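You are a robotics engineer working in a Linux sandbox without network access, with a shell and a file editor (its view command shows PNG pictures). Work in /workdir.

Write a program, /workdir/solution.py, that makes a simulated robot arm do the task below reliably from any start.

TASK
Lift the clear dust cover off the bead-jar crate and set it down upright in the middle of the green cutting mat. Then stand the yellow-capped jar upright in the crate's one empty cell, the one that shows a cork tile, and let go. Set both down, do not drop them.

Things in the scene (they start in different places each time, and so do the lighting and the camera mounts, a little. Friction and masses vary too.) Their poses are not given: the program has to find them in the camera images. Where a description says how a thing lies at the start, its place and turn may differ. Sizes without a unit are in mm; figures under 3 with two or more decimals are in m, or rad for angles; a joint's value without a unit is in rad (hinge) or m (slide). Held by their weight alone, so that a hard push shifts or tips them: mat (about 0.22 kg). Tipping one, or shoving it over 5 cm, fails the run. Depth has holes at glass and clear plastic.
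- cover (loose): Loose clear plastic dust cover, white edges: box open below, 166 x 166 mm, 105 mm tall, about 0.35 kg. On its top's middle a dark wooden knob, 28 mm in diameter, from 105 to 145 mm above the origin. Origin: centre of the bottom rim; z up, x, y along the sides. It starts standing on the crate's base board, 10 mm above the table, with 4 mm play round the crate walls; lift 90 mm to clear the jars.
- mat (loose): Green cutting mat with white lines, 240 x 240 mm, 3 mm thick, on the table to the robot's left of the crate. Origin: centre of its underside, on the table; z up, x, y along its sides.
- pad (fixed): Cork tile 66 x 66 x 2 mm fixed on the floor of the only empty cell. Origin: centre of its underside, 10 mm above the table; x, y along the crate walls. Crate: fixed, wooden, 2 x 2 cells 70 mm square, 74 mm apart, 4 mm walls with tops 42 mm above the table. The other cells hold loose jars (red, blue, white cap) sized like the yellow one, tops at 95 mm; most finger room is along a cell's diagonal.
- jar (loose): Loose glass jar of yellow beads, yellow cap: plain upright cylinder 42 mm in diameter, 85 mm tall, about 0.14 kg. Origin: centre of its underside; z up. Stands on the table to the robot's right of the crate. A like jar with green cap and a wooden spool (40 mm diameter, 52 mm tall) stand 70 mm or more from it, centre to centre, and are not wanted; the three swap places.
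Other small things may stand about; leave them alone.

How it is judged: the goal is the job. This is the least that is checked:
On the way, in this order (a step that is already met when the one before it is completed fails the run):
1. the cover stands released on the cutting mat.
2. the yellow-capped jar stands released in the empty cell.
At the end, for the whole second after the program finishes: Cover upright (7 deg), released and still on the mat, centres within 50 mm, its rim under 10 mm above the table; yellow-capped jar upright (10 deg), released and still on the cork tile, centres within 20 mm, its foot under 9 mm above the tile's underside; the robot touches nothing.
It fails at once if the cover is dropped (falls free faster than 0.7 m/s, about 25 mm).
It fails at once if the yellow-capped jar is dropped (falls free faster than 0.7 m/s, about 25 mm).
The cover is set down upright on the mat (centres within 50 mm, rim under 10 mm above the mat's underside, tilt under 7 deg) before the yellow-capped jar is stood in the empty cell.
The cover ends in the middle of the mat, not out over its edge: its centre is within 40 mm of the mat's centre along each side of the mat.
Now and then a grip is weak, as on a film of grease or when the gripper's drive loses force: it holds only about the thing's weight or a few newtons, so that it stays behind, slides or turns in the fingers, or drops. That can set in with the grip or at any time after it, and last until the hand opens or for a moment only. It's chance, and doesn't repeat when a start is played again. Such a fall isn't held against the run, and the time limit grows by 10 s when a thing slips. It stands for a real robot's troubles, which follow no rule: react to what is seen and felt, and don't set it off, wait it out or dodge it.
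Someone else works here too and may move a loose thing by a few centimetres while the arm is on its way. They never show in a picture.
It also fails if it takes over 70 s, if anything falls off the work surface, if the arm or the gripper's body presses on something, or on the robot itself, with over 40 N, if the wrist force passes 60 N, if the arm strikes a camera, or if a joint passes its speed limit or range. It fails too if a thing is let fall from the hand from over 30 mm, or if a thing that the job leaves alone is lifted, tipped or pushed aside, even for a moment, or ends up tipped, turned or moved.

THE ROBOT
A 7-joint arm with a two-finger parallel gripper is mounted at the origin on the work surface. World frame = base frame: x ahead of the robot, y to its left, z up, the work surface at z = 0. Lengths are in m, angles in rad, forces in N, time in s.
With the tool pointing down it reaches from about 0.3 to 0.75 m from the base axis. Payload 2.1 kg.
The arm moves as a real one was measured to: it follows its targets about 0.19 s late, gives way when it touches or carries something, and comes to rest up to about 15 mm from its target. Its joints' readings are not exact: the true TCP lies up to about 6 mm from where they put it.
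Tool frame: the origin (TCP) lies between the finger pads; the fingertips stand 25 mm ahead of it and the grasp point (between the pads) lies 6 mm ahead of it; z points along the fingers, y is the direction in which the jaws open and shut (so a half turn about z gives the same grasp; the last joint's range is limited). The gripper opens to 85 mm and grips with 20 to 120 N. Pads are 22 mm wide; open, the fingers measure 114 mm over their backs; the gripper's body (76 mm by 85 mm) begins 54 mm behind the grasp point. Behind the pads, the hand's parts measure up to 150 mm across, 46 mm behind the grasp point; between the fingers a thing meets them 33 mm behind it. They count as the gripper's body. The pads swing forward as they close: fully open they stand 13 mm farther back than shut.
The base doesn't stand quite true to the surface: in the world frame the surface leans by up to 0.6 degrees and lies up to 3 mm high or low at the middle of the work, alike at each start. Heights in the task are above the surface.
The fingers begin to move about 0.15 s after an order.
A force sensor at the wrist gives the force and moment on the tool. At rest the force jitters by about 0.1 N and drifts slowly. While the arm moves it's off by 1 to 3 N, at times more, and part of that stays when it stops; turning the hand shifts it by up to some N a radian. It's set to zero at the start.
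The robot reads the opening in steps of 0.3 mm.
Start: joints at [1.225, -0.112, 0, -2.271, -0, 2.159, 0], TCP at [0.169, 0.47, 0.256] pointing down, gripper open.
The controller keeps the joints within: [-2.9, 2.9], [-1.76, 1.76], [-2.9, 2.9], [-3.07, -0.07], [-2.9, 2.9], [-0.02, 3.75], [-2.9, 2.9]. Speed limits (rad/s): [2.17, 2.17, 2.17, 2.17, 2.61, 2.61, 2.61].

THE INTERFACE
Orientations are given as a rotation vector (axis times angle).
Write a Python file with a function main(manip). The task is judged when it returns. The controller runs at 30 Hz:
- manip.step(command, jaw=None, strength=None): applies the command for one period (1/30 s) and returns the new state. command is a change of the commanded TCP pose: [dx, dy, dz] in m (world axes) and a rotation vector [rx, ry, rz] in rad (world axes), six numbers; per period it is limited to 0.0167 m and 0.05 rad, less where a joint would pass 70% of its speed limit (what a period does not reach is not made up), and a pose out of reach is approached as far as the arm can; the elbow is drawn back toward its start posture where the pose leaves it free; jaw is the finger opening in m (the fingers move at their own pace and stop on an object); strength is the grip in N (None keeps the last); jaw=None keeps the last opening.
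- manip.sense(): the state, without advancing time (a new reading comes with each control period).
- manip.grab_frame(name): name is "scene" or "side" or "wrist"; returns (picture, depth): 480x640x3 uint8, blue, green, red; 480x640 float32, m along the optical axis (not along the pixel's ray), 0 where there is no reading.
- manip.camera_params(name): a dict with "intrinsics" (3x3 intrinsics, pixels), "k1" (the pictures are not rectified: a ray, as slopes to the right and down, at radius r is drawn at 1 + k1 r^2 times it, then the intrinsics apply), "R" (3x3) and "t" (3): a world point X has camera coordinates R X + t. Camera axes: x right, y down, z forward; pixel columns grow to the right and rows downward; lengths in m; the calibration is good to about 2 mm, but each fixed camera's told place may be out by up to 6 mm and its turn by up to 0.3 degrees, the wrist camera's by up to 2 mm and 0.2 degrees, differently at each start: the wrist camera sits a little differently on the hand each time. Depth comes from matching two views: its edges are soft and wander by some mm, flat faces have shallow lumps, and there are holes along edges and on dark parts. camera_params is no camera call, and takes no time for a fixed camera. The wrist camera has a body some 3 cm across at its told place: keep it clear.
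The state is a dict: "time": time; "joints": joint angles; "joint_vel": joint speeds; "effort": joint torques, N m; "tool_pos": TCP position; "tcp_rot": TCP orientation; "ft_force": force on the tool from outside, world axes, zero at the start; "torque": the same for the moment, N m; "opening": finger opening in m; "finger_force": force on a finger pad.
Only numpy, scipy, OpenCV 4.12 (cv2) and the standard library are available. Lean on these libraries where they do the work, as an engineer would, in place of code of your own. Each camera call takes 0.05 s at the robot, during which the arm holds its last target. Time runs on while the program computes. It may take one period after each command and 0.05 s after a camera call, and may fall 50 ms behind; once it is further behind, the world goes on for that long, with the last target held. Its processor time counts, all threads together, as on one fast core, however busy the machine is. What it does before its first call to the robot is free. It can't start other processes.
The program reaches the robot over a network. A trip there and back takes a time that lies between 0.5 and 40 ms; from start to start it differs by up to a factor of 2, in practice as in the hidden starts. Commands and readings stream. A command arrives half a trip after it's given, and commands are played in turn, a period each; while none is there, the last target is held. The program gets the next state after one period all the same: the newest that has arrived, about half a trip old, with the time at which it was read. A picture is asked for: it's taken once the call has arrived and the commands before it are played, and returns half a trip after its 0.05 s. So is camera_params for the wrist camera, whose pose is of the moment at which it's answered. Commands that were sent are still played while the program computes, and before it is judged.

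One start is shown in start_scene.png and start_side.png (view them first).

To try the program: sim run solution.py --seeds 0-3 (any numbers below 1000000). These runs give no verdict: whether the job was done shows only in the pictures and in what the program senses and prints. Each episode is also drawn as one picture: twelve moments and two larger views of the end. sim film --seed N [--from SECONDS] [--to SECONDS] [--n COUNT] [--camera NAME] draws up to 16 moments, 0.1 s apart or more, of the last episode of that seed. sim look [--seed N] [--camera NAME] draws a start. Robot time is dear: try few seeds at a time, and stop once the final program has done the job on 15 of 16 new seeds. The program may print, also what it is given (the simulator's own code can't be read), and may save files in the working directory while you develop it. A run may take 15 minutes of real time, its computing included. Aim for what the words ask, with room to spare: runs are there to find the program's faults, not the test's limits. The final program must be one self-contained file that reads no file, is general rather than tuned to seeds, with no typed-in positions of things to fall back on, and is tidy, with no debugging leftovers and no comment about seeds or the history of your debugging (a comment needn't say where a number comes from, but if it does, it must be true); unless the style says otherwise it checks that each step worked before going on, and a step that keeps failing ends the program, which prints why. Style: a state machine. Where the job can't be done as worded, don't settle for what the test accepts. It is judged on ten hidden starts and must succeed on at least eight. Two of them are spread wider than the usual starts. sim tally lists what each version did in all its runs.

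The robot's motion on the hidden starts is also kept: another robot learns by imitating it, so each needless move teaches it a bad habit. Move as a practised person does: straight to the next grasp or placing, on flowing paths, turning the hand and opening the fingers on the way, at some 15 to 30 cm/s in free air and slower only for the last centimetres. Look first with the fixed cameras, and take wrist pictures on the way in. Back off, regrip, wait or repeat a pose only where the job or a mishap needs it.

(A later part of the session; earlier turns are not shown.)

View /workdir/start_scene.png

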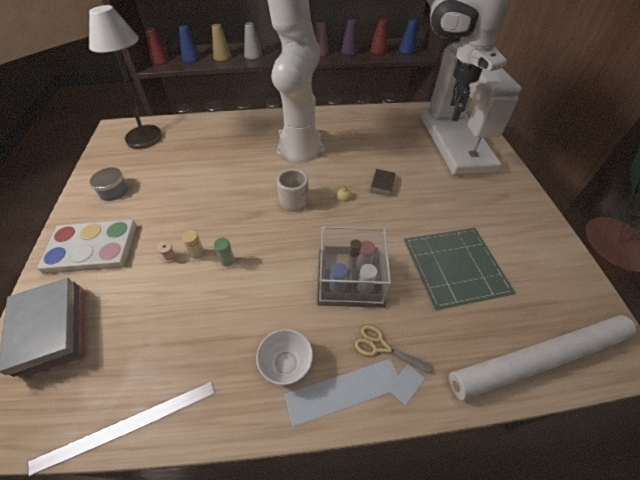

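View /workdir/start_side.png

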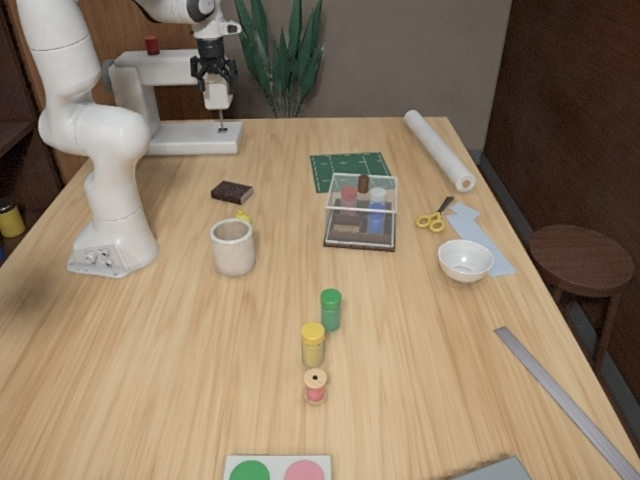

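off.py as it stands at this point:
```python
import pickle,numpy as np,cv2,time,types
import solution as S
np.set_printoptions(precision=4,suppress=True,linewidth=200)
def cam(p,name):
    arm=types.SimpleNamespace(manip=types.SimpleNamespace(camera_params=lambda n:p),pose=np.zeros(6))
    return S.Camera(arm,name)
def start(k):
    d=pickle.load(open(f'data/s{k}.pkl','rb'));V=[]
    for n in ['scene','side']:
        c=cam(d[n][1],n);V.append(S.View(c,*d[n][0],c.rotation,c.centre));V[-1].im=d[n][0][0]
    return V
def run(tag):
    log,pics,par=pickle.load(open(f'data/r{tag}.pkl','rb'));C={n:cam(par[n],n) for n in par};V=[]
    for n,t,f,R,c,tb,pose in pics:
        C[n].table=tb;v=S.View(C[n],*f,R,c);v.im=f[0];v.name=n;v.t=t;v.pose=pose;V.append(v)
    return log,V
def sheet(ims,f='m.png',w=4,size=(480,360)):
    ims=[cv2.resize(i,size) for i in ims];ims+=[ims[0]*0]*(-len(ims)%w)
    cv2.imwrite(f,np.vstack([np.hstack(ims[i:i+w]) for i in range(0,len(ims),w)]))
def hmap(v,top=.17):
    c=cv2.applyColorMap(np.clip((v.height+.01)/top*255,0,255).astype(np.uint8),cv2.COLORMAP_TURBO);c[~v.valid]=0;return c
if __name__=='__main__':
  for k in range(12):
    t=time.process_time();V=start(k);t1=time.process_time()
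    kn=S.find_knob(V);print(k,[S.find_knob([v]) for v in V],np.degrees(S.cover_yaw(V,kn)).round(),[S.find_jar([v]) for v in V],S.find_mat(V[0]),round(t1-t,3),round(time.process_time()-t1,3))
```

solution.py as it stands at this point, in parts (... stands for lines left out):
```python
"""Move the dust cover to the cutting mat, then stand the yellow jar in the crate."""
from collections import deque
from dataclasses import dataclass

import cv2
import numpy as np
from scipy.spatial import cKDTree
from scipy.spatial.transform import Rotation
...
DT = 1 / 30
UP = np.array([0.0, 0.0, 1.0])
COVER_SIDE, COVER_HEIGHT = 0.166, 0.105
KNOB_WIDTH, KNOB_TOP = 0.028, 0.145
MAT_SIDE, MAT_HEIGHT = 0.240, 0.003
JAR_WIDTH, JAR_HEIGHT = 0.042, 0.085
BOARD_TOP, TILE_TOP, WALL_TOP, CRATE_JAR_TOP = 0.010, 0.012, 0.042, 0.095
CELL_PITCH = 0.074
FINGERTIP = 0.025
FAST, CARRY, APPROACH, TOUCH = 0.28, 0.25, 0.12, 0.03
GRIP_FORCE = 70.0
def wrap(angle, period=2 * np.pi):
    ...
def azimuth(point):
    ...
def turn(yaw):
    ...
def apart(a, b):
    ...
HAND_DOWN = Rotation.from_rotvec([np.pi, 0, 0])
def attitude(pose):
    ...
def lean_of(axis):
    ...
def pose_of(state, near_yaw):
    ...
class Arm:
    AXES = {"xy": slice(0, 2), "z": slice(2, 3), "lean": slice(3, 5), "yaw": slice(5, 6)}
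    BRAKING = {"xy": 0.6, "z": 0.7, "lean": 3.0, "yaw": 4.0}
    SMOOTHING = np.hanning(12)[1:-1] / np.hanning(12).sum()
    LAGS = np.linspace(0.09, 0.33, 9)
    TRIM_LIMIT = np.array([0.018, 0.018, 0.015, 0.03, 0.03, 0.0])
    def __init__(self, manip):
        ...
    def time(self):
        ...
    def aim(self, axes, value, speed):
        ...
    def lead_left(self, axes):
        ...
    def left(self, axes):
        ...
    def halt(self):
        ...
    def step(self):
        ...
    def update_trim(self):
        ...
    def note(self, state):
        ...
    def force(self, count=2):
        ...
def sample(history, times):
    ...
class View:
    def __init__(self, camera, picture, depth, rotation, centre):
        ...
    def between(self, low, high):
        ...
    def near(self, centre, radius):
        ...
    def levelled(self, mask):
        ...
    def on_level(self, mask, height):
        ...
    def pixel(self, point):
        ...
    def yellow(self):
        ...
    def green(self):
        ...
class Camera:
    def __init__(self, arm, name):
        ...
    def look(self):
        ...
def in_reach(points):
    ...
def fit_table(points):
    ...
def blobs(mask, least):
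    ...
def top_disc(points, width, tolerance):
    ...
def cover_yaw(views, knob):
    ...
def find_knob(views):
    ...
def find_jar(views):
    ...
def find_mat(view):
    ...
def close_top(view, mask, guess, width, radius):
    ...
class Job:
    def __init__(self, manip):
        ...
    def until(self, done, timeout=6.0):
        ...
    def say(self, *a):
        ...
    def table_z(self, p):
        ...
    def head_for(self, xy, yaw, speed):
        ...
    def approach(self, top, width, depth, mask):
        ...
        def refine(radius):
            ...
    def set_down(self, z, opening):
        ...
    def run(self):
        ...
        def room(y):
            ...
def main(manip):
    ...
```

```bash
cd /workdir; cp solution.py v1.py; cat > solution.py <<'E'
"""Set the dust cover on the cutting mat, then stand the yellow-capped jar in the crate's empty cell.

The fixed cameras find the things, the wrist camera corrects the aim on the way in, and the wrist
force tells when a thing has been set down. Job is the state machine; the rest serves it.

Seen points are (x, y, height above the table). A hand pose is (x, y, z, lean x, lean y, yaw): the
hand points down, is turned by yaw and is then leant by the rotation vector (lean x, lean y, 0).
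"""
from collections import Counter, deque
from dataclasses import dataclass
from enum import Enum, auto

import cv2
import numpy as np
from scipy.optimize import least_squares
from scipy.spatial.transform import Rotation

cv2.setNumThreads(1)


@dataclass(frozen=True)
class Kind:
    """A thing to be moved, gripped by a round part at its top."""
    name: str
    width: float    # of the round part
    height: float   # of its top above the thing's foot
    radius: float   # of the whole thing's outline
    bite: float     # how far below the top the TCP goes
    opening: float  # of the fingers, coming and going


COVER = Kind("cover", width=0.028, height=0.145, radius=0.118, bite=0.007, opening=0.068)
JAR = Kind("yellow jar", width=0.042, height=0.085, radius=0.021, bite=0.014, opening=0.068)
COVER_SIDE, KNOB_LENGTH = 0.166, 0.040
MAT_SIDE, MAT_TOP = 0.240, 0.003
CELL_PITCH, TILE_TOP, WALL_TOP, CRATE_JAR_TOP, CRATE_RADIUS = 0.074, 0.012, 0.042, 0.095, 0.11
FINGERTIP, GRASP_POINT = 0.025, 0.006

DT = 1 / 30
FREE_SPEED, CARRY_SPEED, LIFT_SPEED, APPROACH_SPEED, TOUCH_SPEED = 0.27, 0.24, 0.2, 0.13, 0.03
GRIP_FORCE, FIRM_GRIP_FORCE = 70.0, 110.0
TOUCH_FORCE, BUMP_FORCE = 4.0, 16.0
HOVER, CARRY_CLEARANCE = 0.085, 0.033
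MAX_MISHAPS, TIME_LIMIT = 4, 68.0

UP = np.array([0.0, 0.0, 1.0])
HAND_DOWN = Rotation.from_rotvec([np.pi, 0, 0])


# ------------------------------------------------------------------------------------ geometry

def wrap(angle, period=2 * np.pi):
    return (angle + period / 2) % period - period / 2


def azimuth(vector):
    return np.arctan2(vector[1], vector[0])


def turn(yaw):
    return np.array([[np.cos(yaw), -np.sin(yaw)], [np.sin(yaw), np.cos(yaw)]])


def apart(a, b):
    """Horizontal distance."""
    return np.linalg.norm(a[..., :2] - b[..., :2], axis=-1)


def off_path(points, start, end):
    """Horizontal distance from the line segment between start and end."""
    path = end[:2] - start[:2]
    along = np.clip((points[..., :2] - start[:2]) @ path / max(path @ path, 1e-9), 0, 1)
    return apart(points, start[:2] + np.multiply.outer(along, path))


def lean_of(axis):
    """The lean that takes the vertical to this axis."""
    sine = np.hypot(axis[0], axis[1])
    return np.array([-axis[1], axis[0]]) * np.arctan2(sine, axis[2]) / max(sine, 1e-9)


def tilt_of(axis):
    return np.degrees(np.linalg.norm(lean_of(axis)))


def leant(lean):
    return Rotation.from_rotvec([lean[0], lean[1], 0])


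def attitude(pose):
    return leant(pose[3:5]) * Rotation.from_rotvec(pose[5] * UP) * HAND_DOWN


def in_tool_frame(points, pose):
    return (points - pose[:3]) @ attitude(pose).as_matrix()


def backed_off(pose, distance):
    """The pose drawn back along the fingers."""
    return np.r_[pose[:3] + distance * leant(pose[3:5]).apply(UP), pose[3:]]


def hand_distance(points, pose, opening):
    """Signed distance of points from boxes round the fingers, their links, the body and the camera."""
    boxes = np.array([  # centre and half size in the tool frame, mirrored in y
        [[0, opening / 2 + 0.009, 0.002], [0.013, 0.009, 0.023]],
        [[0, opening / 2 + 0.014, -0.022], [0.018, 0.014, 0.008]],
        [[0, 0, -0.055], [0.020, 0.075, 0.027]],
        [[0, 0, -0.200], [0.045, 0.048, 0.152]],
        [[-0.066, 0, -0.125], [0.025, 0.040, 0.025]]])
    local = in_tool_frame(points, pose)
    local[:, 1] = abs(local[:, 1])
    beyond = abs(local[:, None] - boxes[:, 0]) - boxes[:, 1]
    return (np.linalg.norm(np.maximum(beyond, 0), axis=2) + np.minimum(beyond.max(axis=2), 0)).min(axis=1)


def thin(points, most):
    return points[::1 + len(points) // most]


def interpolate(history, times):
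    """Sample rows of (time, values...) at the given times."""
    rows = np.array(history)
    return np.stack([np.interp(times, rows[:, 0], column) for column in rows[:, 1:].T], axis=-1)


# -------------------------------------------------------------------------------------- motion

class Arm:
    """Streams smooth motion toward a goal that may be changed at any time.

    Each group of axes of a lead pose runs to the goal at its own speed. Averaging the lead's
    recent trail rounds the corners, and a trim takes out the arm's standing error.
    """
    AXES = {"xy": slice(0, 2), "z": slice(2, 3), "lean": slice(3, 5), "yaw": slice(5, 6)}
    BRAKING = {"xy": 0.55, "z": 0.6, "lean": 3.0, "yaw": 4.0}
    SMOOTHING = np.hanning(13)[1:-1] / np.hanning(13).sum()
    LAGS = np.linspace(0.09, 0.33, 9)
    TRIM_LIMIT = np.array([0.018, 0.018, 0.015, 0.03, 0.03, 0.0])
    REVERSAL_DRIFT = 0.003  # joint friction holds the hand outward when rising, inward when sinking

    def __init__(self, manip):
        self.manip = manip
        state = manip.sense()
        self.pose = np.r_[np.zeros(5), state["joints"][0] - state["joints"][6]]
        self.seen, self.forces = deque(maxlen=8), deque(maxlen=30)
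        self.note(state)
        self.command = self.pose.copy()
        self.sent = deque([np.r_[self.time, self.pose]], 16)
        self.speed = dict.fromkeys(self.AXES, 0.0)
        self.trim, self.rising, self.touching = np.zeros(6), 0.0, False
        self.jaw = self.strength = None
        self.stop()

    def note(self, state):
        rotation = Rotation.from_rotvec(state["tcp_rot"])
        lean = lean_of(rotation.apply(-UP))
        yaw = azimuth((leant(-lean) * rotation).apply([1, 0, 0]))
        self.pose = np.r_[state["tool_pos"], lean, self.pose[5] + wrap(yaw - self.pose[5])]
        self.time, self.opening, self.grip = state["time"], state["opening"], state["finger_force"]
        self.seen.append(np.r_[self.time, self.pose])
        self.forces.append(state["ft_force"])

    def force(self, readings=2):
        return np.mean(list(self.forces)[-readings:], axis=0)

    def aim(self, axes, pose, speed):
        self.goal[self.AXES[axes]] = pose[self.AXES[axes]]
        self.speed[axes] = speed

    def aim_within(self, axes, pose, seconds, slowest, fastest):
        """Aim at the speed that gets there in about the given time."""
        way = np.linalg.norm((pose - self.lead)[self.AXES[axes]])
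        self.aim(axes, pose, np.clip(way / max(seconds, DT), slowest, fastest))

    def head_for(self, pose, speed):
        """Travel sideways to the pose, turning the hand on the way. Returns the time it will take."""
        self.aim("xy", pose, speed)
        seconds = self.lead_left("xy") / speed
        self.aim_within("yaw", pose, seconds, 0.25, 1.1)
        self.aim_within("lean", pose, seconds, 0.2, 0.7)
        return seconds

    def go_straight(self, pose, speed):
        seconds = np.linalg.norm(pose[:3] - self.lead[:3]) / speed
        self.aim_within("xy", pose, seconds, 0.06, speed)
        self.aim_within("z", pose, seconds, 0.03, speed)
        self.aim_within("yaw", pose, seconds, 0.3, 1.1)
        self.aim_within("lean", pose, seconds, 0.3, 0.7)

    def lead_left(self, axes):
        return np.linalg.norm((self.goal - self.lead)[self.AXES[axes]])

    def left(self, axes):
        return np.linalg.norm((self.goal - self.pose)[self.AXES[axes]])

    def brake(self):
        """Come to rest smoothly."""
        self.goal = self.lead.copy()

    def stop(self):
        """Stay where the hand is now."""
        self.goal, self.lead = self.pose.copy(), self.pose.copy()
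        self.trail = deque([self.pose.copy()] * len(self.SMOOTHING), len(self.SMOOTHING))

    def step(self):
        for axes, part in self.AXES.items():
            left = self.lead_left(axes)
            if left > 0:
                stride = DT * min(self.speed[axes], np.sqrt(2 * self.BRAKING[axes] * left))
                self.lead[part] += (self.goal - self.lead)[part] * min(1.0, stride / left)
        self.trail.append(self.lead.copy())
        if not self.touching:
            self.update_trim()
        wanted = self.SMOOTHING @ np.array(self.trail) + self.trim
        self.rising = np.clip(self.rising + (wanted[2] - self.sent[-1][3]) / 0.012, -1, 1)
        self.sent.append(np.r_[self.time, wanted])
        wanted[:2] -= self.REVERSAL_DRIFT * self.rising * wanted[:2] / np.linalg.norm(wanted[:2])

        change = wanted - self.command
        change /= max(1.0, np.linalg.norm(change[:3]) / 0.016, np.linalg.norm(change[3:]) / 0.046)
        spin = (attitude(self.command + change) * attitude(self.command).inv()).as_rotvec()
        self.command = self.command + change
        self.note(self.manip.step(np.r_[change[:3], spin], self.jaw, self.strength))

    def update_trim(self):
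        """Learn the gap between where the lagging arm should be and where it is, when it is slow."""
        due = interpolate(self.sent, self.time - self.LAGS).mean(axis=0)
        velocity = (self.sent[-1][1:] - due) / self.LAGS.mean()
        gain = DT / 0.25 / (1 + (np.linalg.norm(velocity[:2]) / 0.06) ** 2 + (np.linalg.norm(velocity[3:5]) / 0.1) ** 2)
        gains = gain * np.array([1, 1, 0.6 * (abs(velocity[2]) < 0.015), 0.6, 0.6, 0])
        self.trim = np.clip(self.trim + gains * (due - self.pose - self.trim), -self.TRIM_LIMIT, self.TRIM_LIMIT)


# ------------------------------------------------------------------------------------- cameras

def in_work_area(points):
    x, y = points[..., 0], points[..., 1]
    return (x > 0.12) & (x * x + y * y > 0.2 ** 2) & (x * x + y * y < 0.9 ** 2)


def table_z(plane, points):
    return points[..., 0] * plane[0] + points[..., 1] * plane[1] + plane[2]


def fit_table(points):
    points = points[in_work_area(points)]
    basis = np.c_[points[:, :2], np.ones(len(points))]
    plane = np.zeros(3)
    for band in (0.025, 0.008, 0.004, 0.003):
        flat = abs(points[:, 2] - basis @ plane) < band
        plane = np.linalg.lstsq(basis[flat], points[flat, 2], rcond=None)[0]
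    return plane


class Camera:
    """One camera, with the table's plane as that camera sees it."""
    EXPOSURE = 0.05

    def __init__(self, arm, name):
        self.arm, self.name, self.table = arm, name, None
        self.on_wrist = name == "wrist"
        self.stride = 2 if self.on_wrist else 1
        params = arm.manip.camera_params(name)
        self.axes, self.centre = params["R"].T, -params["R"].T @ params["t"]
        if self.on_wrist:
            self.axes = attitude(arm.pose).as_matrix().T @ self.axes
            self.centre = in_tool_frame(self.centre, arm.pose)
        first = 0.0 if self.on_wrist else 0.5
        grid = np.dstack(np.meshgrid(np.arange(first, 640, 2), np.arange(first, 480, 2))).astype(np.float32)
        slopes = cv2.undistortPoints(grid.reshape(-1, 1, 2), params["intrinsics"], np.array([params["k1"], 0, 0, 0]))
        slopes = cv2.resize(slopes.reshape(grid.shape), (640 // self.stride, 480 // self.stride))
        self.rays = np.dstack([slopes, np.ones(slopes.shape[:2], np.float32)])

    def look(self):
        arm = self.arm
        picture, depth = arm.manip.grab_frame(self.name)
        arm.note(arm.manip.sense())
        return self.view(picture, depth, interpolate(arm.seen, arm.time - self.EXPOSURE), arm.opening)

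    def view(self, picture, depth, hand, opening):
        axes, centre = self.axes, self.centre
        if self.on_wrist:
            rotation = attitude(hand).as_matrix()
            axes, centre = rotation @ axes, hand[:3] + rotation @ centre
        picture = cv2.blur(picture, (3, 3))[::self.stride, ::self.stride]
        depth = np.ascontiguousarray(depth[::self.stride, ::self.stride])
        rays = cv2.transform(self.rays, axes)
        points = rays * depth[..., None] + centre.astype(np.float32)

        sparse = points[::4, ::4][depth[::4, ::4] > 0]
        if self.table is None:
            self.table = fit_table(sparse)
        elif self.on_wrist:
            heights = sparse[:, 2] - table_z(self.table, sparse)
            heights = heights[abs(heights) < 0.012]
            if len(heights) > 400:
                self.table[2] += np.median(heights)
        points[..., 2] -= table_z(self.table.astype(np.float32), points)
        rays[..., 2] -= table_z(np.float32([*self.table[:2], 0]), rays)
        centre = centre - table_z(self.table, centre) * UP
        hand = np.r_[hand[:3] - table_z(self.table, hand) * UP, hand[3:]]
        return View(picture, depth, points, rays, centre, hand, opening, self.on_wrist)


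class View:
    """One picture, as points above the table and masks of colour."""

    def __init__(self, picture, depth, points, rays, centre, hand, opening, close):
        self.points, self.rays, self.centre = points, rays, centre
        self.hand, self.opening, self.close = hand, opening, close
        self.height, self.valid = points[..., 2], depth > 0
        self.hue, self.sat, self.val = cv2.split(cv2.cvtColor(picture, cv2.COLOR_BGR2HSV))
        # Points on a step in depth float between the two surfaces.
        step = cv2.dilate(depth, None) - cv2.erode(np.where(self.valid, depth, np.float32(9)), None)
        self.solid = self.valid & (step < 0.006 + 0.012 * depth)
        self.clear = cv2.morphologyEx((~self.valid).astype(np.uint8), cv2.MORPH_OPEN, np.ones((4, 4))) > 0
        # Colours are judged against the table's wood, which shows the light's tint.
        hue, sat, height = self.hue[::5, ::5], self.sat[::5, ::5], self.height[::5, ::5]
        wood = (abs(height) < 0.012) & (hue < 25) & (sat > 35)
        self.wood = [np.median(a[::5, ::5][wood]) for a in (self.hue, self.sat, self.val)] if wood.sum() > 50 else [15, 80, 180]

    def yellow(self):
        return (self.hue >= self.wood[0] + 3) & (self.hue <= 38) & (self.sat > self.wood[1] + 3)

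    def green(self):
        return (self.hue >= 32) & (self.hue <= 95) & (self.sat > 12)

    def dark(self):
        return self.val < 0.7 * self.wood[2]

    def between(self, low, high):
        """Mask of the sound points in this range of heights that are not the robot's."""
        mask = self.solid & (self.height > low) & (self.height < high) & in_work_area(self.points)
        near = mask & (self.height > self.hand[2] - 0.07) & (abs(self.points[..., 0] - self.hand[0]) < 0.15) \
            & (abs(self.points[..., 1] - self.hand[1]) < 0.15)
        mask[near] = hand_distance(self.points[near], self.hand, self.opening) > (0.005 if self.close else 0.012)
        return mask

    def by_clear(self):
        """Mask of what borders on glass or clear plastic."""
        return cv2.dilate(self.clear.astype(np.uint8), np.ones((9, 9))) > 0

    def on_level(self, rays, height):
        """Where rays meet a level plane."""
        return self.centre + rays * (height - self.centre[2]) / rays[..., 2:]


# ---------------------------------------------------------------------------------- perception

@dataclass
class Thing:
    """Where a thing is: the middle of its top, its axis from foot to top, and its turn about that."""
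    top: np.ndarray
    axis: np.ndarray
    yaw: float = 0.0

    @property
    def lying(self):
        return self.axis[2] < 0.3


@dataclass
class Square:
    centre: np.ndarray
    yaw: float

    def local(self, points):
        return (points[..., :2] - self.centre) @ turn(self.yaw)


def tilted_axes(limit, step):
    steps = np.radians(np.arange(-limit, limit + 1, step))
    return np.array([leant([a, b]).apply(UP) for a in steps for b in steps if np.hypot(a, b) <= np.radians(limit)])


TILTED_AXES = tilted_axes(56, 4)


def blobs(mask, least):
    """Masks of the connected regions of at least this many pixels, largest first."""
    _, labels, stats, _ = cv2.connectedComponentsWithStats(mask.astype(np.uint8))
    areas = stats[1:, cv2.CC_STAT_AREA]
    return [labels == 1 + i for i in np.argsort(-areas)[:12] if areas[i] >= least]


def plane_normal(points):
    normal = np.linalg.eigh(np.cov(points.T))[1][:, 0]
    return normal * np.sign(normal[2])


def end_face(points, axis, band):
    levels = points @ axis
    return points[abs(levels - np.percentile(levels, 88)) < band]


def end_axis(points, band):
    """The direction in which a cylinder's points end in a flat face."""
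    levels = thin(points, 250) @ TILTED_AXES.T
    support = (abs(levels - np.percentile(levels, 88, axis=0)) < band).sum(axis=0)
    return plane_normal(end_face(points, TILTED_AXES[np.argmax(support)], band))


def end_centre(points, axis, width, close):
    """The middle of a cylinder's end face, or None unless a disc of about this width is seen."""
    face = end_face(points, axis, 0.003 if close else 0.007)
    if len(face) < 10:
        return None
    narrow, wide = 4 * np.sqrt(np.linalg.eigvalsh(np.cov(face.T))[1:]) / width
    return face.mean(axis=0).astype(float) if narrow > (0.8 if close else 0.45) and wide < 1.4 else None


def fit_cover(knob, edges, close):
    """Fit the cover's top to points on its knob and white edges. Returns (support, Thing) or None."""
    reach = np.linalg.norm(edges - knob.mean(axis=0), axis=1)
    edges = thin(edges[(reach > 0.07) & (reach < 0.135)], 400)
    if len(edges) < 25:
        return None
    lids = np.percentile(thin(knob, 150) @ TILTED_AXES.T, 88, axis=0) - KNOB_LENGTH
    misses = (edges @ TILTED_AXES.T - lids) / 0.007
    best = np.argmax(np.exp(-misses ** 2).sum(axis=0))
    axis, edges = TILTED_AXES[best], edges[abs(misses[:, best]) < 1.3]
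    if len(edges) < 25:
        return None
    knob_foot = end_face(knob, axis, 0.005).mean(axis=0) - KNOB_LENGTH * axis
    axis = plane_normal(np.vstack([edges, np.tile(knob_foot, (len(edges) // 5, 1))]))
    axis = UP if tilt_of(axis) < 6 else axis
    top = end_centre(knob, axis, COVER.width, close)
    if top is None:
        return None
    flat = leant(-lean_of(axis)).apply(edges - top)[:, :2]
    yaws = np.radians(np.arange(-45, 45))
    support = [np.exp(-((abs(flat @ turn(yaw)).max(axis=1) - COVER_SIDE / 2 + 0.002) / 0.006) ** 2).sum() for yaw in yaws]
    return (max(support), Thing(top, axis, yaws[np.argmax(support)])) if max(support) > 20 else None


def find_cover(views):
    """The cover, upright or tilted: a small dark knob amid a square of edges that border on clear plastic."""
    close = views[0].close
    knobs, edges = [], []
    for view in views:
        raised, dark, by_clear = view.between(0.02, 0.24), view.dark(), view.by_clear()
        edges.append(view.points[raised & by_clear & ~dark])
        for blob in blobs(raised & dark & (view.height > 0.07), 150 if close else 20):
            points = view.points[blob]
            if by_clear[blob].any() and points.std(axis=0).max() < 0.018:
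                knobs.append(points)
    edges = np.vstack(edges)
    middles = np.reshape([knob.mean(axis=0) for knob in knobs], (-1, 3))
    groups = {tuple(np.flatnonzero(np.linalg.norm(middles - middle, axis=1) < 0.03)) for middle in middles}
    fits = [fit_cover(np.vstack([knobs[i] for i in group]), edges, close) for group in groups]
    return max(filter(None, fits), key=lambda fit: fit[0], default=(0, None))[1]


def lying_jar(view, cap):
    """The jar on its side, from the outline of its cap and of the glass beside that."""
    radius = JAR.width / 2
    cap_middle = view.points[cap].mean(axis=0)
    glass = view.clear & ~view.green()
    glass[glass] = apart(view.on_level(view.rays[glass], radius), cap_middle) < JAR.height + 0.01
    joined = cv2.morphologyEx((glass | cap).astype(np.uint8), cv2.MORPH_CLOSE, np.ones((5, 5)))
    outline = next(blob for blob in blobs(joined, 1) if blob[cap].any())
    if (outline & glass).sum() < 0.8 * cap.sum():
        return None
    rays = view.rays[outline] / np.linalg.norm(view.rays[outline], axis=1, keepdims=True)
    lengthwise = np.linalg.eigh(np.cov(rays.T))[1][:, 2]
    middle, ahead = view.on_level(rays.mean(axis=0) + np.outer([0, 0.01], lengthwise), radius)
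    axis = (ahead - middle) / np.linalg.norm(ahead - middle)
    to_cap = (cap_middle - middle) @ axis
    return Thing(middle + np.sign(to_cap) * axis * JAR.height / 2, np.sign(to_cap) * axis) if 0.015 < abs(to_cap) < 0.055 else None


def jar_in_view(view):
    by_clear = view.by_clear()
    for cap in blobs(view.between(0.008, 0.15) & view.yellow(), 150 if view.close else 25):
        points = view.points[cap]
        if not by_clear[cap].any() or points.std(axis=0).max() > 0.02:
            continue
        if np.percentile(points[:, 2], 90) < JAR.width + 0.012:
            jar = lying_jar(view, cap)
        else:
            axis = end_axis(points, 0.002) if view.close else UP
            axis = UP if tilt_of(axis) < 8 else axis
            top = end_centre(points, axis, JAR.width, view.close)
            jar = None if top is None else Thing(top, axis)
        if jar:
            return jar
    return None


def find_jar(views):
    """The yellow-capped jar, standing, leaning or lying. Views listed first are trusted most."""
    jars = list(filter(None, map(jar_in_view, views)))
    if not jars:
        return None
    return Thing(np.mean([jar.top for jar in jars if apart(jar.top, jars[0].top) < 0.02], axis=0), jars[0].axis)


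def find_mat(views):
    """The green square on the table, from the view that shows it most nearly whole."""
    fits = []
    for view in views:
        mask = (view.green() & (~view.valid | (abs(view.height) < 0.012))).astype(np.uint8)
        mask = cv2.morphologyEx(cv2.morphologyEx(mask, cv2.MORPH_CLOSE, None), cv2.MORPH_OPEN, None)
        for patch in blobs(cv2.dilate(mask, np.ones((7, 7))), 1000):
            points = view.on_level(view.rays[patch & (mask > 0)], MAT_TOP)
            centre, sides, angle = cv2.minAreaRect(points[:, :2].astype(np.float32))
            fits.append((max(abs(np.array(sides) - MAT_SIDE)), Square(np.array(centre), np.radians(angle))))
    error, mat = min(fits, key=lambda fit: fit[0], default=(np.inf, None))
    return mat if error < 0.03 else None


def find_obstacles(views):
    """Points on all that stands on the table, copied downward because glass gives no depth."""
    points = np.vstack([view.points[view.between(0.02, 0.18)] for view in views])
    return np.unique(np.round(points / 0.005).astype(np.int16) @ [1 << 20, 1 << 8, 1], return_index=True)[1], points


def refit_crate(view, crate):
    """Fit the grid of walls to a wrist view, starting from where the crate is thought to be."""
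    walls = view.points[view.between(WALL_TOP - 0.008, WALL_TOP + 0.008) & view.dark()]
    walls = thin(walls[abs(crate.local(walls)).max(axis=1) < CELL_PITCH + 0.015], 400)
    if len(walls) < 100:
        return crate

    def misses(shift):
        local = Square(crate.centre + shift[:2], crate.yaw + shift[2]).local(walls)
        return np.r_[abs(wrap(local, CELL_PITCH)).min(axis=1), 0.3 * shift[:2], 0.03 * shift[2]]

    fit = least_squares(misses, np.zeros(3), loss="soft_l1", f_scale=0.002, x_scale=[1, 1, 10], max_nfev=15)
    sound = np.median(abs(fit.fun)) < 0.003 and np.linalg.norm(fit.x[:2]) < 0.018 and abs(fit.x[2]) < 0.12
    return Square(crate.centre + fit.x[:2], crate.yaw + fit.x[2]) if sound else crate


def find_empty_cell(views, crate):
    """The place, in the crate's frame, of the one cell with no cap over it."""
    caps = np.vstack([view.points[view.between(CRATE_JAR_TOP - 0.012, CRATE_JAR_TOP + 0.012)] for view in views])
    cells = CELL_PITCH / 2 * np.array([[1, 1], [1, -1], [-1, 1], [-1, -1]])
    counts = np.array([(apart(crate.local(caps), cell) < 0.022).sum() for cell in cells])
    least, next_least = np.sort(counts)[:2]
    return cells[np.argmin(counts)] if next_least > 20 + 3 * least else None


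@dataclass
class Load:
    """A thing in the hand: the middle of its top and its axis in the tool frame, and its turn from the hand's."""
    kind: Kind
    top: np.ndarray
    axis: np.ndarray
    yaw: float

    @property
    def foot(self):
        return self.top - self.kind.height * self.axis

    def standing_pose(self, place, yaw):
        """The hand pose, at this yaw, in which the thing stands upright with its foot at place."""
        pose = np.r_[np.zeros(5), yaw]
        pose[3:5] = -lean_of(attitude(pose).apply(self.axis))
        pose[:3] = place - attitude(pose).apply(self.foot)
        return pose

    def remeasure(self, view):
        """Follow the thing if it has slid or turned between the pads. Returns how far it slid."""
        flip = np.array([1, -1, -1])  # to a frame in which the top faces up
        points = in_tool_frame(view.points[view.solid], view.hand) * flip
        width = self.kind.width
        points = points[(abs(points[:, 0]) < width) & (abs(points[:, 1]) < 0.35 * width)
                        & (points[:, 2] > -0.03) & (points[:, 2] < 0.025)]
        if len(points) < 150:
            return 0.0
        axis = end_axis(points, 0.0015) if self.kind is JAR else self.axis * flip
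        if tilt_of(axis) < 7:
            axis = UP
        face = end_face(points, axis, 0.002).mean(axis=0) * flip
        pivot = self.top - self.axis * (self.top[2] - GRASP_POINT) / self.axis[2]
        before = (self.top - pivot) @ self.axis
        self.axis = axis * flip
        now = (face - pivot) @ self.axis
        self.top = pivot + now * self.axis
        return before - now


# ------------------------------------------------------------------------------- state machine

class State(Enum):
    SURVEY = auto()
    REACH = auto()
    DESCEND = auto()
    GRIP = auto()
    CARRY_COVER = auto()
    CARRY_JAR = auto()
    STAND_JAR = auto()
    SET_DOWN = auto()
    RELEASE = auto()
    CHECK_COVER = auto()
    CHECK_ALL = auto()
    RECOVER = auto()
    DONE = auto()


class Mishap(Exception):
    """A step did not work."""


class Job:
    """Each state is the method of the same name. It returns the next state or raises a Mishap."""

    def __init__(self, manip):
        self.arm = Arm(manip)
        self.scene, self.side, self.wrist = (Camera(self.arm, name) for name in ("scene", "side", "wrist"))
        self.kind = COVER                                 # what is being worked on
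        self.thing = self.grasp = None                    # where it is, and the hand pose to take it
        self.load = self.place = self.after_release = None  # what is held, and the hand pose to leave it
        self.mat = self.crate = self.cell = self.obstacles = None
        self.cover_moved = False
        self.rest_force = np.zeros(3)

    def run(self):
        state, mishaps = State.SURVEY, Counter()
        while state is not State.DONE:
            if self.arm.time > TIME_LIMIT + 10 * (mishaps["slip"] > 0) and not self.load:
                print(f"Giving up on the {self.kind.name}: out of time.")
                return
            self.rest_force = self.arm.force(4)
            try:
                state = getattr(self, state.name.lower())()
            except Mishap as mishap:
                print(f"{self.arm.time:.1f} s, {state.name}: {mishap}.")
                mishaps[self.kind, state] += 1
                if mishaps[self.kind, state] >= MAX_MISHAPS:
                    print(f"Giving up on the {self.kind.name}: {state.name} keeps failing.")
                    return
                state = State.RECOVER
        print(f"Done at {self.arm.time:.1f} s.")

    # ---- helpers

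    def until(self, done, timeout=6.0):
        """Keep moving until done(), watching the grip and the wrist force."""
        arm = self.arm
        deadline = arm.time + timeout
        while not done():
            if arm.time > deadline:
                arm.brake()
                raise Mishap("the arm did not get there")
            arm.step()
            if self.load and arm.opening < self.kind.width - 0.010:
                self.load = None
                arm.brake()
                raise Mishap(f"the {self.kind.name} slipped from the fingers")
            if not arm.touching and np.linalg.norm(arm.force() - self.rest_force) > BUMP_FORCE:
                arm.stop()
                raise Mishap("the hand met something")

    def pause(self, seconds):
        end = self.arm.time + seconds
        self.until(lambda: self.arm.time >= end)

    def for_arm(self, pose):
        """A pose above the table in the arm's own frame."""
        return pose + np.r_[0, 0, table_z(self.wrist.table, pose), 0, 0, 0]

    def above_table(self, pose):
        return pose - np.r_[0, 0, table_z(self.wrist.table, pose), 0, 0, 0]

    def look_around(self):
        views = [self.side.look(), self.scene.look()]
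        if self.wrist.table is None:
            self.wrist.table = (self.side.table + self.scene.table) / 2
        self.obstacles = find_obstacles(views)
        self.mat = find_mat(views) or self.mat
        return views

    def find(self, views):
        return find_cover(views) if self.kind is COVER else find_jar(views)

    def on_mat(self, cover):
        return (tilt_of(cover.axis) < 6 and abs(cover.top[2] - MAT_TOP - COVER.height) < 0.007
                and abs(self.mat.local(cover.top)).max() < 0.028)

    def cell_floor(self):
        return np.r_[self.crate.centre + turn(self.crate.yaw) @ self.cell, TILE_TOP]

    def in_cell(self, jar):
        return (tilt_of(jar.axis) < 8 and abs(jar.top[2] - TILE_TOP - JAR.height) < 0.007
                and apart(jar.top, self.cell_floor()) < 0.018)

    def diagonal_near(self, yaw):
        return yaw + wrap(self.crate.yaw + np.pi / 4 - yaw, np.pi / 2)

    def neighbours(self, within):
        """Obstacle points round the thing being worked on, without its own."""
        thing, kind = self.thing, self.kind
        points = self.obstacles[apart(self.obstacles, thing.top) < within]
        return points[off_path(points, thing.top, thing.top - kind.height * thing.axis) > kind.radius + 0.012]

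    def room_for_hand(self, poses):
        """For each pose, how far the open hand stays from the thing's neighbours."""
        tops = thin(self.neighbours(0.12 if tilt_of(self.thing.axis) < 10 else 0.25), 400)
        points = np.vstack([tops * [1, 1, share] for share in (1, 0.7, 0.4)])  # glass under a cap gives no depth
        if len(points) < 9:
            return np.full(len(poses), np.inf)
        return np.array([np.sort(hand_distance(points, pose, self.kind.opening))[3] for pose in poses])

    def roomiest(self, poses, yaw):
        """The pose with room enough that is nearest to this yaw."""
        room = self.room_for_hand(poses)
        best = np.argmax(np.minimum(room, 0.022) - 0.005 * abs(np.array(poses)[:, 5] - yaw))
        if room[best] < -0.003:
            raise Mishap(f"there is no room for the hand round the {self.kind.name}")
        return poses[best]

    def grasp_at(self, yaw):
        """The hand pose that takes the thing with the hand at or near this yaw."""
        thing = self.thing
        if not thing.lying:
            return np.r_[thing.top - self.kind.bite * thing.axis, lean_of(thing.axis), yaw]
        # Leaning half way toward the cap, the hand can stand the jar up by leaning the other way.
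        back = (UP + thing.axis) / np.sqrt(2)
        pads = thing.top - 0.028 * thing.axis + 0.006 * UP
        return np.r_[pads + GRASP_POINT * back, lean_of(back), yaw + wrap(azimuth(thing.axis) - yaw, np.pi)]

    def plan_grasp(self):
        outward = azimuth(self.thing.top)
        yaw = outward + np.clip(self.arm.goal[5] - outward, -0.5, 0.5)
        if self.kind is COVER:
            return self.grasp_at(yaw if self.cover_moved else outward)
        if self.thing.lying:
            poses = [self.grasp_at(outward + side) for side in (-0.5, 0.5)]
            return self.roomiest(poses, yaw)
        yaw = self.diagonal_near(yaw)
        yaws = yaw + np.radians(np.arange(-150, 151, 10))
        return self.roomiest([self.grasp_at(y) for y in yaws[abs(yaws - outward) < 1.75]], yaw)

    def hover_pose(self):
        upward = leant(self.grasp[3:5]).apply(UP)[2]
        return self.for_arm(backed_off(self.grasp, max(HOVER, (0.15 - self.grasp[2]) / upward)))

    def sight(self):
        """Correct the grasp from a wrist picture. Returns how far it changed, or None if the thing is not seen."""
        view = self.wrist.look()
        thing = self.find([view])
        if thing is None:
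            return None
        before, old = self.grasp, self.thing
        if self.kind is JAR:
            kept = self.obstacles[off_path(self.obstacles, old.top, old.top - JAR.height * old.axis) > JAR.radius + 0.012]
            self.obstacles = np.vstack([kept, find_obstacles([view])])
        self.thing = thing
        self.grasp = self.grasp_at(before[5])
        if self.kind is JAR and (thing.lying != old.lying or self.room_for_hand([self.grasp])[0] < 0.004):
            self.grasp = self.plan_grasp()
        change = self.grasp - before
        return apart(self.grasp, before) + 0.06 * np.linalg.norm(change[3:])

    def lift_toward(self, place, yaw):
        """Lift the load clear of all that lies on the way to place and set off there. Returns the pose to leave it."""
        arm, load = self.arm, self.load
        start, margin = self.above_table(arm.pose), self.kind.radius + 0.03
        points = self.neighbours(1.0)
        highest = np.sort(np.r_[np.zeros(5), points[off_path(points, start, place) < margin, 2]])[-5]
        if off_path(self.crate.centre, start, place) < CRATE_RADIUS + margin:
            highest = max(highest, CRATE_JAR_TOP)
        pose = load.standing_pose(place, yaw)
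        aloft = self.for_arm(load.standing_pose(np.r_[place[:2], highest + CARRY_CLEARANCE], yaw))
        aloft[2] = max(aloft[2], arm.pose[2] + 0.02)
        clear_of_ground = arm.pose[2] + 0.04
        arm.touching = False
        arm.aim("z", aloft, LIFT_SPEED)
        self.until(lambda: arm.lead[2] > clear_of_ground or arm.lead_left("z") < 0.012)
        arm.aim("lean", aloft, 0.7)
        self.until(lambda: arm.lead_left("z") < 0.012 and arm.lead_left("lean") < 0.1)
        arm.head_for(aloft, CARRY_SPEED)
        return pose

    def check_load(self, view):
        """If the load has slid, hold it harder and that much higher."""
        slid = self.load.remeasure(view)
        if slid > 0.004:
            print(f"{self.arm.time:.1f} s: the {self.kind.name} has slid {slid * 1000:.0f} mm in the fingers.")
            self.arm.strength = FIRM_GRIP_FORCE
            self.arm.goal[2] += slid

    def withdraw(self, distance):
        arm = self.arm
        arm.touching = False
        arm.go_straight(backed_off(arm.goal, distance), LIFT_SPEED)

    # ---- states

    def survey(self):
        """Find the things with the fixed cameras and choose what to do next."""
        views = self.look_around()
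        if self.mat is None:
            raise Mishap("the mat is not seen")
        self.thing = self.find(views) or self.find([self.wrist.look()])
        if self.thing is None:
            raise Mishap(f"the {self.kind.name} is not seen")
        if self.kind is COVER and not self.on_mat(self.thing):
            return State.REACH
        if self.kind is COVER:
            self.kind = JAR
            return State.SURVEY
        if self.cell is None:
            self.cell = find_empty_cell(views, self.crate)
        if self.cell is None:
            raise Mishap("the crate does not show one empty cell")
        return State.CHECK_ALL if self.in_cell(self.thing) else State.REACH

    def reach(self):
        """Glide to above the thing, and sight it with the wrist camera on the way in."""
        arm = self.arm
        arm.jaw = self.kind.opening
        self.grasp = self.plan_grasp()
        hover, start = self.hover_pose(), arm.pose
        arm.head_for(hover, FREE_SPEED)
        self.until(lambda: apart(arm.lead, start) > 0.08 or arm.lead_left("xy") < 0.08)
        arm.aim_within("z", hover, arm.lead_left("xy") / FREE_SPEED, 0.03, LIFT_SPEED)
        for distance in (0.05, 0.025, 0.008):
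            self.until(lambda: arm.left("xy") < distance and arm.left("lean") < 0.2 and arm.left("yaw") < 0.4)
            if self.sight() is not None:
                return State.DESCEND
            self.pause(2 * DT)
        raise Mishap(f"the {self.kind.name} is not under the hand")

    def descend(self):
        """Slide the open fingers down round the thing, with a last look before they are beside it."""
        arm = self.arm
        if self.kind is JAR and self.in_cell(self.thing):
            return State.CHECK_ALL
        arm.go_straight(self.hover_pose(), LIFT_SPEED)
        self.until(lambda: arm.lead_left("xy") < 0.006 and arm.lead_left("yaw") < 0.1 and arm.lead_left("lean") < 0.05)
        arm.go_straight(self.for_arm(self.grasp), APPROACH_SPEED)
        self.until(lambda: np.hypot(arm.left("xy"), arm.left("z")) < self.kind.bite + FINGERTIP + 0.03)
        if (self.sight() or 0) > 0.014:
            print(f"{arm.time:.1f} s: the {self.kind.name} is not where it was; aiming again.")
            return State.DESCEND
        arm.go_straight(self.for_arm(self.grasp), APPROACH_SPEED)
        self.until(lambda: arm.left("z") < 0.005 and arm.left("xy") < 0.004, timeout=4.0)
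        return State.GRIP

    def grip(self):
        """Close on the thing; the opening and the pad force must show that it is held."""
        arm, thing, kind = self.arm, self.thing, self.kind
        arm.touching, arm.jaw, arm.strength = True, 0.0, GRIP_FORCE
        give_up = arm.time + 1.0
        self.until(lambda: arm.grip > 0.6 * GRIP_FORCE or arm.time > give_up)
        if abs(arm.opening - kind.width) > 0.007:
            raise Mishap(f"the fingers closed to {arm.opening * 1000:.0f} mm, not on the {kind.name}")
        if arm.grip < 0.25 * GRIP_FORCE:
            raise Mishap("the grip is weak")
        hand = self.above_table(arm.pose)
        axis = attitude(hand).inv().apply(thing.axis) * [1, 0, 1] if thing.lying else -UP
        self.load = Load(kind, in_tool_frame(thing.top, hand) * [1, 0, 1], axis / np.linalg.norm(axis), thing.yaw - hand[5])
        if kind is COVER and not self.cover_moved:
            self.crate, self.cover_moved = Square(thing.top[:2], thing.yaw), True
        return self.carrying_state()

    def carrying_state(self):
        if self.kind is COVER:
            return State.CARRY_COVER
        return State.STAND_JAR if self.thing.lying else State.CARRY_JAR

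    def carry_cover(self):
        """Lift the cover clear of the jars and take it to the mat, turning it square to the mat."""
        arm, load = self.arm, self.load

        def on_the_mat():
            yaw = arm.goal[5] + wrap(self.mat.yaw - load.yaw - arm.goal[5], np.pi / 2)
            return np.r_[self.mat.centre, MAT_TOP], yaw

        self.lift_toward(*on_the_mat())
        self.until(lambda: arm.left("z") < 0.025)
        self.check_load(self.wrist.look())
        self.until(lambda: arm.lead_left("xy") < 0.03)
        self.mat = find_mat([self.scene.look()]) or self.mat
        self.place = load.standing_pose(*on_the_mat())
        arm.head_for(self.for_arm(self.place), CARRY_SPEED)
        self.until(lambda: arm.lead_left("xy") < 0.02)
        self.after_release = State.CHECK_COVER
        return State.SET_DOWN

    def carry_jar(self):
        """Take the jar over the empty cell, with the fingers along the cell's diagonal."""
        arm, load = self.arm, self.load
        outward = azimuth(self.cell_floor())
        yaw = self.diagonal_near(outward + np.clip(arm.goal[5] - outward, -1.2, 1.2))
        self.lift_toward(self.cell_floor(), yaw)
        self.until(lambda: arm.left("z") < 0.025)
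        self.check_load(self.wrist.look())
        self.until(lambda: arm.left("xy") < 0.04 and arm.left("yaw") < 0.2)
        view = self.wrist.look()
        self.check_load(view)
        self.crate = refit_crate(view, self.crate)
        self.place = load.standing_pose(self.cell_floor(), self.diagonal_near(yaw))
        arm.head_for(self.for_arm(self.place), CARRY_SPEED)
        self.until(lambda: arm.left("xy") < 0.015 and arm.left("lean") < 0.05)
        self.after_release = State.CHECK_ALL
        return State.SET_DOWN

    def stand_jar(self):
        """Swing a jar that was picked up lying to upright, over the spot where it lay."""
        arm, load = self.arm, self.load
        spot = (self.thing.top - JAR.height / 2 * self.thing.axis) * [1, 1, 0]
        yaws = arm.goal[5] + np.radians(np.arange(-120, 121, 20))
        poses = [load.standing_pose(spot, yaw) for yaw in yaws[abs(yaws - azimuth(spot)) < 2.1]]
        self.place = self.roomiest(poses, arm.goal[5])
        self.lift_toward(spot, self.place[5])
        self.until(lambda: arm.left("xy") < 0.015 and arm.left("lean") < 0.1 and arm.left("yaw") < 0.15)
        self.after_release = State.RECOVER
        return State.SET_DOWN

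    def set_down(self):
        """Lower the load, slowly for the last centimetre, until the wrist feels it bear on something."""
        arm = self.arm
        place = self.for_arm(self.place)
        rise = np.r_[UP, 0, 0, 0]
        arm.aim("z", place + 0.012 * rise, LIFT_SPEED if self.kind is COVER else 0.16)
        self.until(lambda: arm.lead_left("z") < 0.002)
        arm.aim("z", place - 0.014 * rise, TOUCH_SPEED)
        self.until(lambda: arm.pose[2] < place[2] + 0.016)
        hanging = arm.force(6)[2]
        arm.touching = True
        # In a weak grip the load stays put while the fingers slide down it, and little is felt.
        self.until(lambda: arm.force()[2] > hanging + TOUCH_FORCE or arm.pose[2] < place[2] - 0.008, timeout=2.5)
        arm.stop()
        return State.RELEASE

    def release(self):
        """Let go, and start to draw the hand back."""
        arm = self.arm
        self.load, arm.jaw = None, self.kind.opening
        arm.step()
        if self.kind is COVER:
            views = self.look_around()
            self.thing = find_jar(views)
            if self.cell is None:
                self.cell = find_empty_cell(views, self.crate)
        self.until(lambda: arm.opening > self.kind.width + 0.012, timeout=1.5)
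        self.withdraw(HOVER)
        return self.after_release

    def check_cover(self):
        """On the way up, see that the cover stands in the middle of the mat."""
        arm = self.arm
        self.until(lambda: arm.left("z") < HOVER - 0.008)
        cover = find_cover([self.wrist.look()])
        if cover is None or not self.on_mat(cover):
            raise Mishap("the cover is not seen standing in the middle of the mat")
        self.kind = JAR
        if self.thing is None or self.cell is None:
            raise Mishap("the jar or the empty cell is not seen")
        return State.CHECK_ALL if self.in_cell(self.thing) else State.REACH

    def check_all(self):
        """With the hand clear, see that both things are where they belong."""
        arm = self.arm
        self.until(lambda: arm.left("z") < 0.01)
        view = self.wrist.look()
        views = self.look_around()
        self.crate = refit_crate(view, self.crate)
        jar = find_jar([view]) or find_jar(views)
        if jar is None or not self.in_cell(jar):
            raise Mishap("the yellow jar is not seen standing in its cell")
        cover = find_cover(views)
        if cover is not None and abs(self.mat.local(cover.top)).max() > 0.035:
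            self.kind = COVER
            raise Mishap("the cover is no longer in the middle of the mat")
        return State.DONE

    def recover(self):
        """Carry a load afresh; or open the hand, draw it clear and let a fallen thing come to rest."""
        arm = self.arm
        if self.load:
            return self.carrying_state()
        if self.thing is None and not self.cover_moved:
            return State.SURVEY
        arm.jaw = self.kind.opening
        self.until(lambda: arm.opening > self.kind.opening - 0.015, timeout=2.0)
        shortfall = TILE_TOP + self.kind.height + HOVER - self.kind.bite - self.above_table(arm.goal)[2]
        self.withdraw(max(0.0, shortfall) / leant(arm.goal[3:5]).apply(UP)[2])
        self.until(lambda: arm.left("z") < 0.015)
        if self.kind is JAR:
            before = None
            for _ in range(10):
                jar = find_jar([self.side.look()])
                if jar is None or not jar.lying or (before and apart(jar.top, before.top) < 0.004):
                    break
                before = jar
                self.pause(0.3)
        return State.SURVEY


def main(manip):
    Job(manip).run()
E
python3 - <<'E'
s=open('/workdir/solution.py').read()
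a=s.index('def find_obstacles');b=s.index('def refit_crate')
s=s[:a]+'''def find_obstacles(views):
    """Points on all that stands on the table, one to each 5 mm cube."""
    points = np.vstack([view.points[view.between(0.02, 0.18)] for view in views])
    cubes = np.round(points / 0.005).astype(int) @ [1 << 20, 1 << 8, 1]
    return points[np.unique(cubes, return_index=True)[1]]


'''+s[b:]
open('/workdir/solution.py','w').write(s)
E
cat > off.py <<'E'
import pickle,numpy as np,cv2,time,types
import solution as S
np.set_printoptions(precision=4,suppress=True,linewidth=220)
P0=np.array([.1697,.4708,.2571,0,0,1.225])
def pose_of(st):
    a=S.Arm.__new__(S.Arm);a.pose=np.zeros(6);a.seen=[];a.forces=[];a.note(st);return a.pose
def cam(p,name,pose=P0):
    arm=types.SimpleNamespace(manip=types.SimpleNamespace(camera_params=lambda n:p),pose=pose)
    return S.Camera(arm,name)
def start(k):
    d=pickle.load(open(f'data/s{k}.pkl','rb'));V=[]
    for n in ['side','scene']:
        c=cam(d[n][1],n);V.append(c.view(*d[n][0],P0,.085));V[-1].im=d[n][0][0]
    return V
def run(tag):
    log,pics,par=pickle.load(open(f'data/r{tag}.pkl','rb'));C={n:cam(par[n],n,pose_of(log[0][2])) for n in par};V=[]
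    for p in pics:
        if len(p)==7:
            n,t,f,R,c,tb,pose=p;op=min(log,key=lambda l:abs(l[2]['time']-t))[2]['opening']
            H=np.array([np.r_[l[2]['time'],pose_of(l[2])] for l in log]);pose=S.interpolate(H,t-.05)
        else: n,t,f,tb,pose,op=p
        C[n].table=tb.copy();v=C[n].view(*f,pose,op);v.im=f[0];v.name=n;v.t=t;V.append(v)
    return log,V
def sheet(ims,f='m.png',w=4,size=(480,360)):
    ims=[cv2.resize(i,size) for i in ims];ims+=[ims[0]*0]*(-len(ims)%w)
    cv2.imwrite(f,np.vstack([np.hstack(ims[i:i+w]) for i in range(0,len(ims),w)]))
def hmap(v,top=.17):
    c=cv2.applyColorMap(np.clip((v.height+.01)/top*255,0,255).astype(np.uint8),cv2.COLORMAP_TURBO);c[~v.solid]=128;c[~v.valid]=0;return c
def T(f,*a):
    t=time.process_time();r=f(*a);return r,'%dms'%((time.process_time()-t)*1e3)
def fm(x):
    r,t=x
    if isinstance(r,S.Thing): return f'{r.top*1e3} ax{r.axis.round(2)} y{np.degrees(r.yaw):.0f} {t}'
    if isinstance(r,S.Square): return f'{r.centre*1e3} y{np.degrees(r.yaw):.1f} {t}'
    return f'{r} {t}'
if __name__=='__main__':
  np.set_printoptions(precision=1)
  for k in range(12):
    V,t=T(start,k);print(k,t,fm(T(S.find_cover,V)),'|',fm(T(S.find_jar,V)),'|',fm(T(S.find_mat,V)),T(S.find_obstacles,V)[1],[S.find_jar([v]) is not None for v in V],[S.find_cover([v]) is not None for v in V])
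  log,V=run(3079)
  for v in V:
    print(v.name,round(v.t,2),fm(T(S.find_cover,[v])),'|',fm(T(S.find_jar,[v])),'|',fm(T(S.find_mat,[v])),'|',fm(T(S.refit_crate,v,S.Square(np.array([.46,.0285]),.087))) if v.close else '')
    if v.close and v.opening<.05:
        k=S.JAR if v.opening>.035 else S.COVER;L=S.Load(k,np.array([0,0,-k.bite]),-S.UP,0);print('    load',T(L.remeasure,v),L.axis)
E
python3 off.py
```

```text
0 94ms [456.2  23.6 153.9] ax[0. 0. 1.] y6 47ms | [ 360.2 -358.7   84.1] ax[0. 0. 1.] y0 56ms | [429.1 287.9] y83.3 23ms 39ms [True, True] [True, True]
1 77ms [611.9  12.  153.4] ax[0. 0. 1.] y-9 48ms | [ 382.3 -443.8   84.2] ax[0. 0. 1.] y0 56ms | [583.2 302.9] y84.1 23ms 39ms [True, True] [True, True]
2 74ms [ 468.9 -125.6  153.6] ax[0. 0. 1.] y-2 43ms | [ 566.7 -340.8   83.9] ax[0. 0. 1.] y0 46ms | [479.1 238.6] y6.2 17ms 27ms [True, True] [True, True]
3 69ms [528.8 -76.  154.3] ax[0. 0. 1.] y-8 48ms | [ 549.1 -327.3   84.1] ax[0. 0. 1.] y0 31ms | [532.1 241.4] y1.3 13ms 20ms [True, True] [True, True]
4 79ms [507.5 101.6 153.3] ax[0. 0. 1.] y-7 53ms | [ 586.5 -184.1   84.2] ax[0. 0. 1.] y0 49ms | [514.9 437.4] y84.0 23ms 47ms [True, True] [True, True]
5 54ms [435.   44.4 153.2] ax[0. 0. 1.] y-11 40ms | [ 604.  -308.3   84.6] ax[0. 0. 1.] y0 44ms | [485.3 403.1] y87.4 23ms 33ms [True, True] [True, True]
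6 67ms [485.  -34.7 153.4] ax[0. 0. 1.] y-3 55ms | [ 442.4 -364.2   84.5] ax[0. 0. 1.] y0 47ms | [438.  268.4] y88.0 22ms 32ms [True, True] [True, True]
7 57ms [592.8  17.2 153.9] ax[0. 0. 1.] y7 42ms | [ 471.8 -225.    83.8] ax[0. 0. 1.] y0 24ms | [608.3 326.9] y86.9 12ms 14ms [True, True] [True, True]
8 57ms [485.4 -71.6 153.7] ax[0. 0. 1.] y-3 48ms | [ 415.  -282.9   83.5] ax[0. 0. 1.] y0 49ms | [431.8 288.4] y3.8 22ms 31ms [True, True] [True, True]
9 62ms [557.4 -42.7 154.3] ax[0. 0. 1.] y8 50ms | [ 525.4 -296.3   83.5] ax[0. 0. 1.] y0 30ms | [575.1 304.8] y85.0 11ms 21ms [True, True] [True, True]
10 75ms [477.2 117.2 153.6] ax[0. 0. 1.] y9 48ms | [ 585.1 -283.8   84.7] ax[0. 0. 1.] y0 29ms | [473.4 386.6] y3.9 11ms 21ms [True, True] [True, True]
11 64ms [461.2 -51.6 154. ] ax[0. 0. 1.] y-8 47ms | [ 346.7 -304.3   84.6] ax[0. 0. 1.] y0 29ms | [461.  227.2] y83.6 11ms 17ms [True, True] [True, True]
scene 0.07 [455.   27.2 154.1] ax[0. 0. 1.] y5 23ms | [ 362.1 -354.8   83.9] ax[0. 0. 1.] y0 14ms | [428.5 293.9] y82.9 5ms | 
side 0.13 [456.8  17.6 152.6] ax[0. 0. 1.] y14 19ms | [ 359.  -363.3   84.2] ax[0. 0. 1.] y0 11ms | [429.1 287.4] y83.3 5ms | 
wrist 2.23 None 11ms | None 4ms | None 2ms | [460.   28.5] y5.0 5ms
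wrist 2.86 [460.1  27.7 153. ] ax[0. 0. 1.] y5 27ms | None 4ms | None 1ms | [460.   28.5] y5.0 2ms
wrist 3.39 [460.3  28.5 153. ] ax[0. 0. 1.] y5 45ms | None 13ms | None 0ms | [460.   28.5] y5.0 5ms
wrist 4.42 None 33ms | None 8ms | None 5ms | [460.   28.5] y5.0 1ms
    load (np.float64(0.00025497337804381015), '1ms') [ 0. -0. -1.]
scene 5.33 None 31ms | [ 360.4 -354.2   84.1] ax[0. 0. 1.] y0 23ms | [429.6 292.9] y83.5 7ms | 
wrist 6.15 None 36ms | None 2ms | [435.8 290.7] y83.2 9ms | [457.4  27.8] y4.4 16ms
    load (np.float64(0.0002345929148259568), '2ms') [ 0. -0. -1.]
scene 7.42 [424.9 295.8 145.9] ax[0. 0. 1.] y-6 55ms | [ 360.2 -354.6   83.4] ax[0. 0. 1.] y0 32ms | [430.7 293.5] y82.9 9ms | 
side 7.48 None 30ms | [ 359.4 -363.7   83.9] ax[0. 0. 1.] y0 23ms | [429.1 285.5] y83.9 4ms | 
wrist 9.02 None 8ms | None 2ms | None 1ms | [458.7  24.1] y4.6 8ms
wrist 10.28 None 9ms | None 8ms | None 1ms | [460.   28.5] y5.0 2ms
wrist 10.92 None 11ms | [ 360.8 -358.8   84.9] ax[0. 0. 1.] y0 12ms | None 1ms | [460.   28.5] y5.0 2ms
wrist 11.52 None 13ms | None 19ms | None 1ms | [460.   28.5] y5.0 1ms
wrist 12.38 None 16ms | None 23ms | None 1ms | [460.   28.5] y5.0 3ms
    load (np.float64(-0.0006905408129057565), '14ms') [ 0. -0. -1.]
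wrist 13.97 None 24ms | None 2ms | None 0ms | [456.4  22.8] y4.7 9ms
    load (np.float64(-0.0007163481958495505), '9ms') [ 0. -0. -1.]
wrist 14.78 None 27ms | None 12ms | None 1ms | [456.1  23.8] y5.1 8ms
    load (np.float64(-0.0006923102959858173), '10ms') [ 0. -0. -1.]
wrist 16.88 None 9ms | [424.9 -11.5  96.4] ax[0. 0. 1.] y0 7ms | None 0ms | [456.1  23.5] y4.9 8ms
scene 16.94 [425.  296.6 146.6] ax[0. 0. 1.] y-7 27ms | [426.2  -9.4  96.6] ax[0. 0. 1.] y0 14ms | [430.5 293.4] y82.7 4ms | 
side 17.0 None 13ms | [423.4 -18.7  96.5] ax[0. 0. 1.] y0 8ms | [429.  285.5] y83.9 3ms |
```

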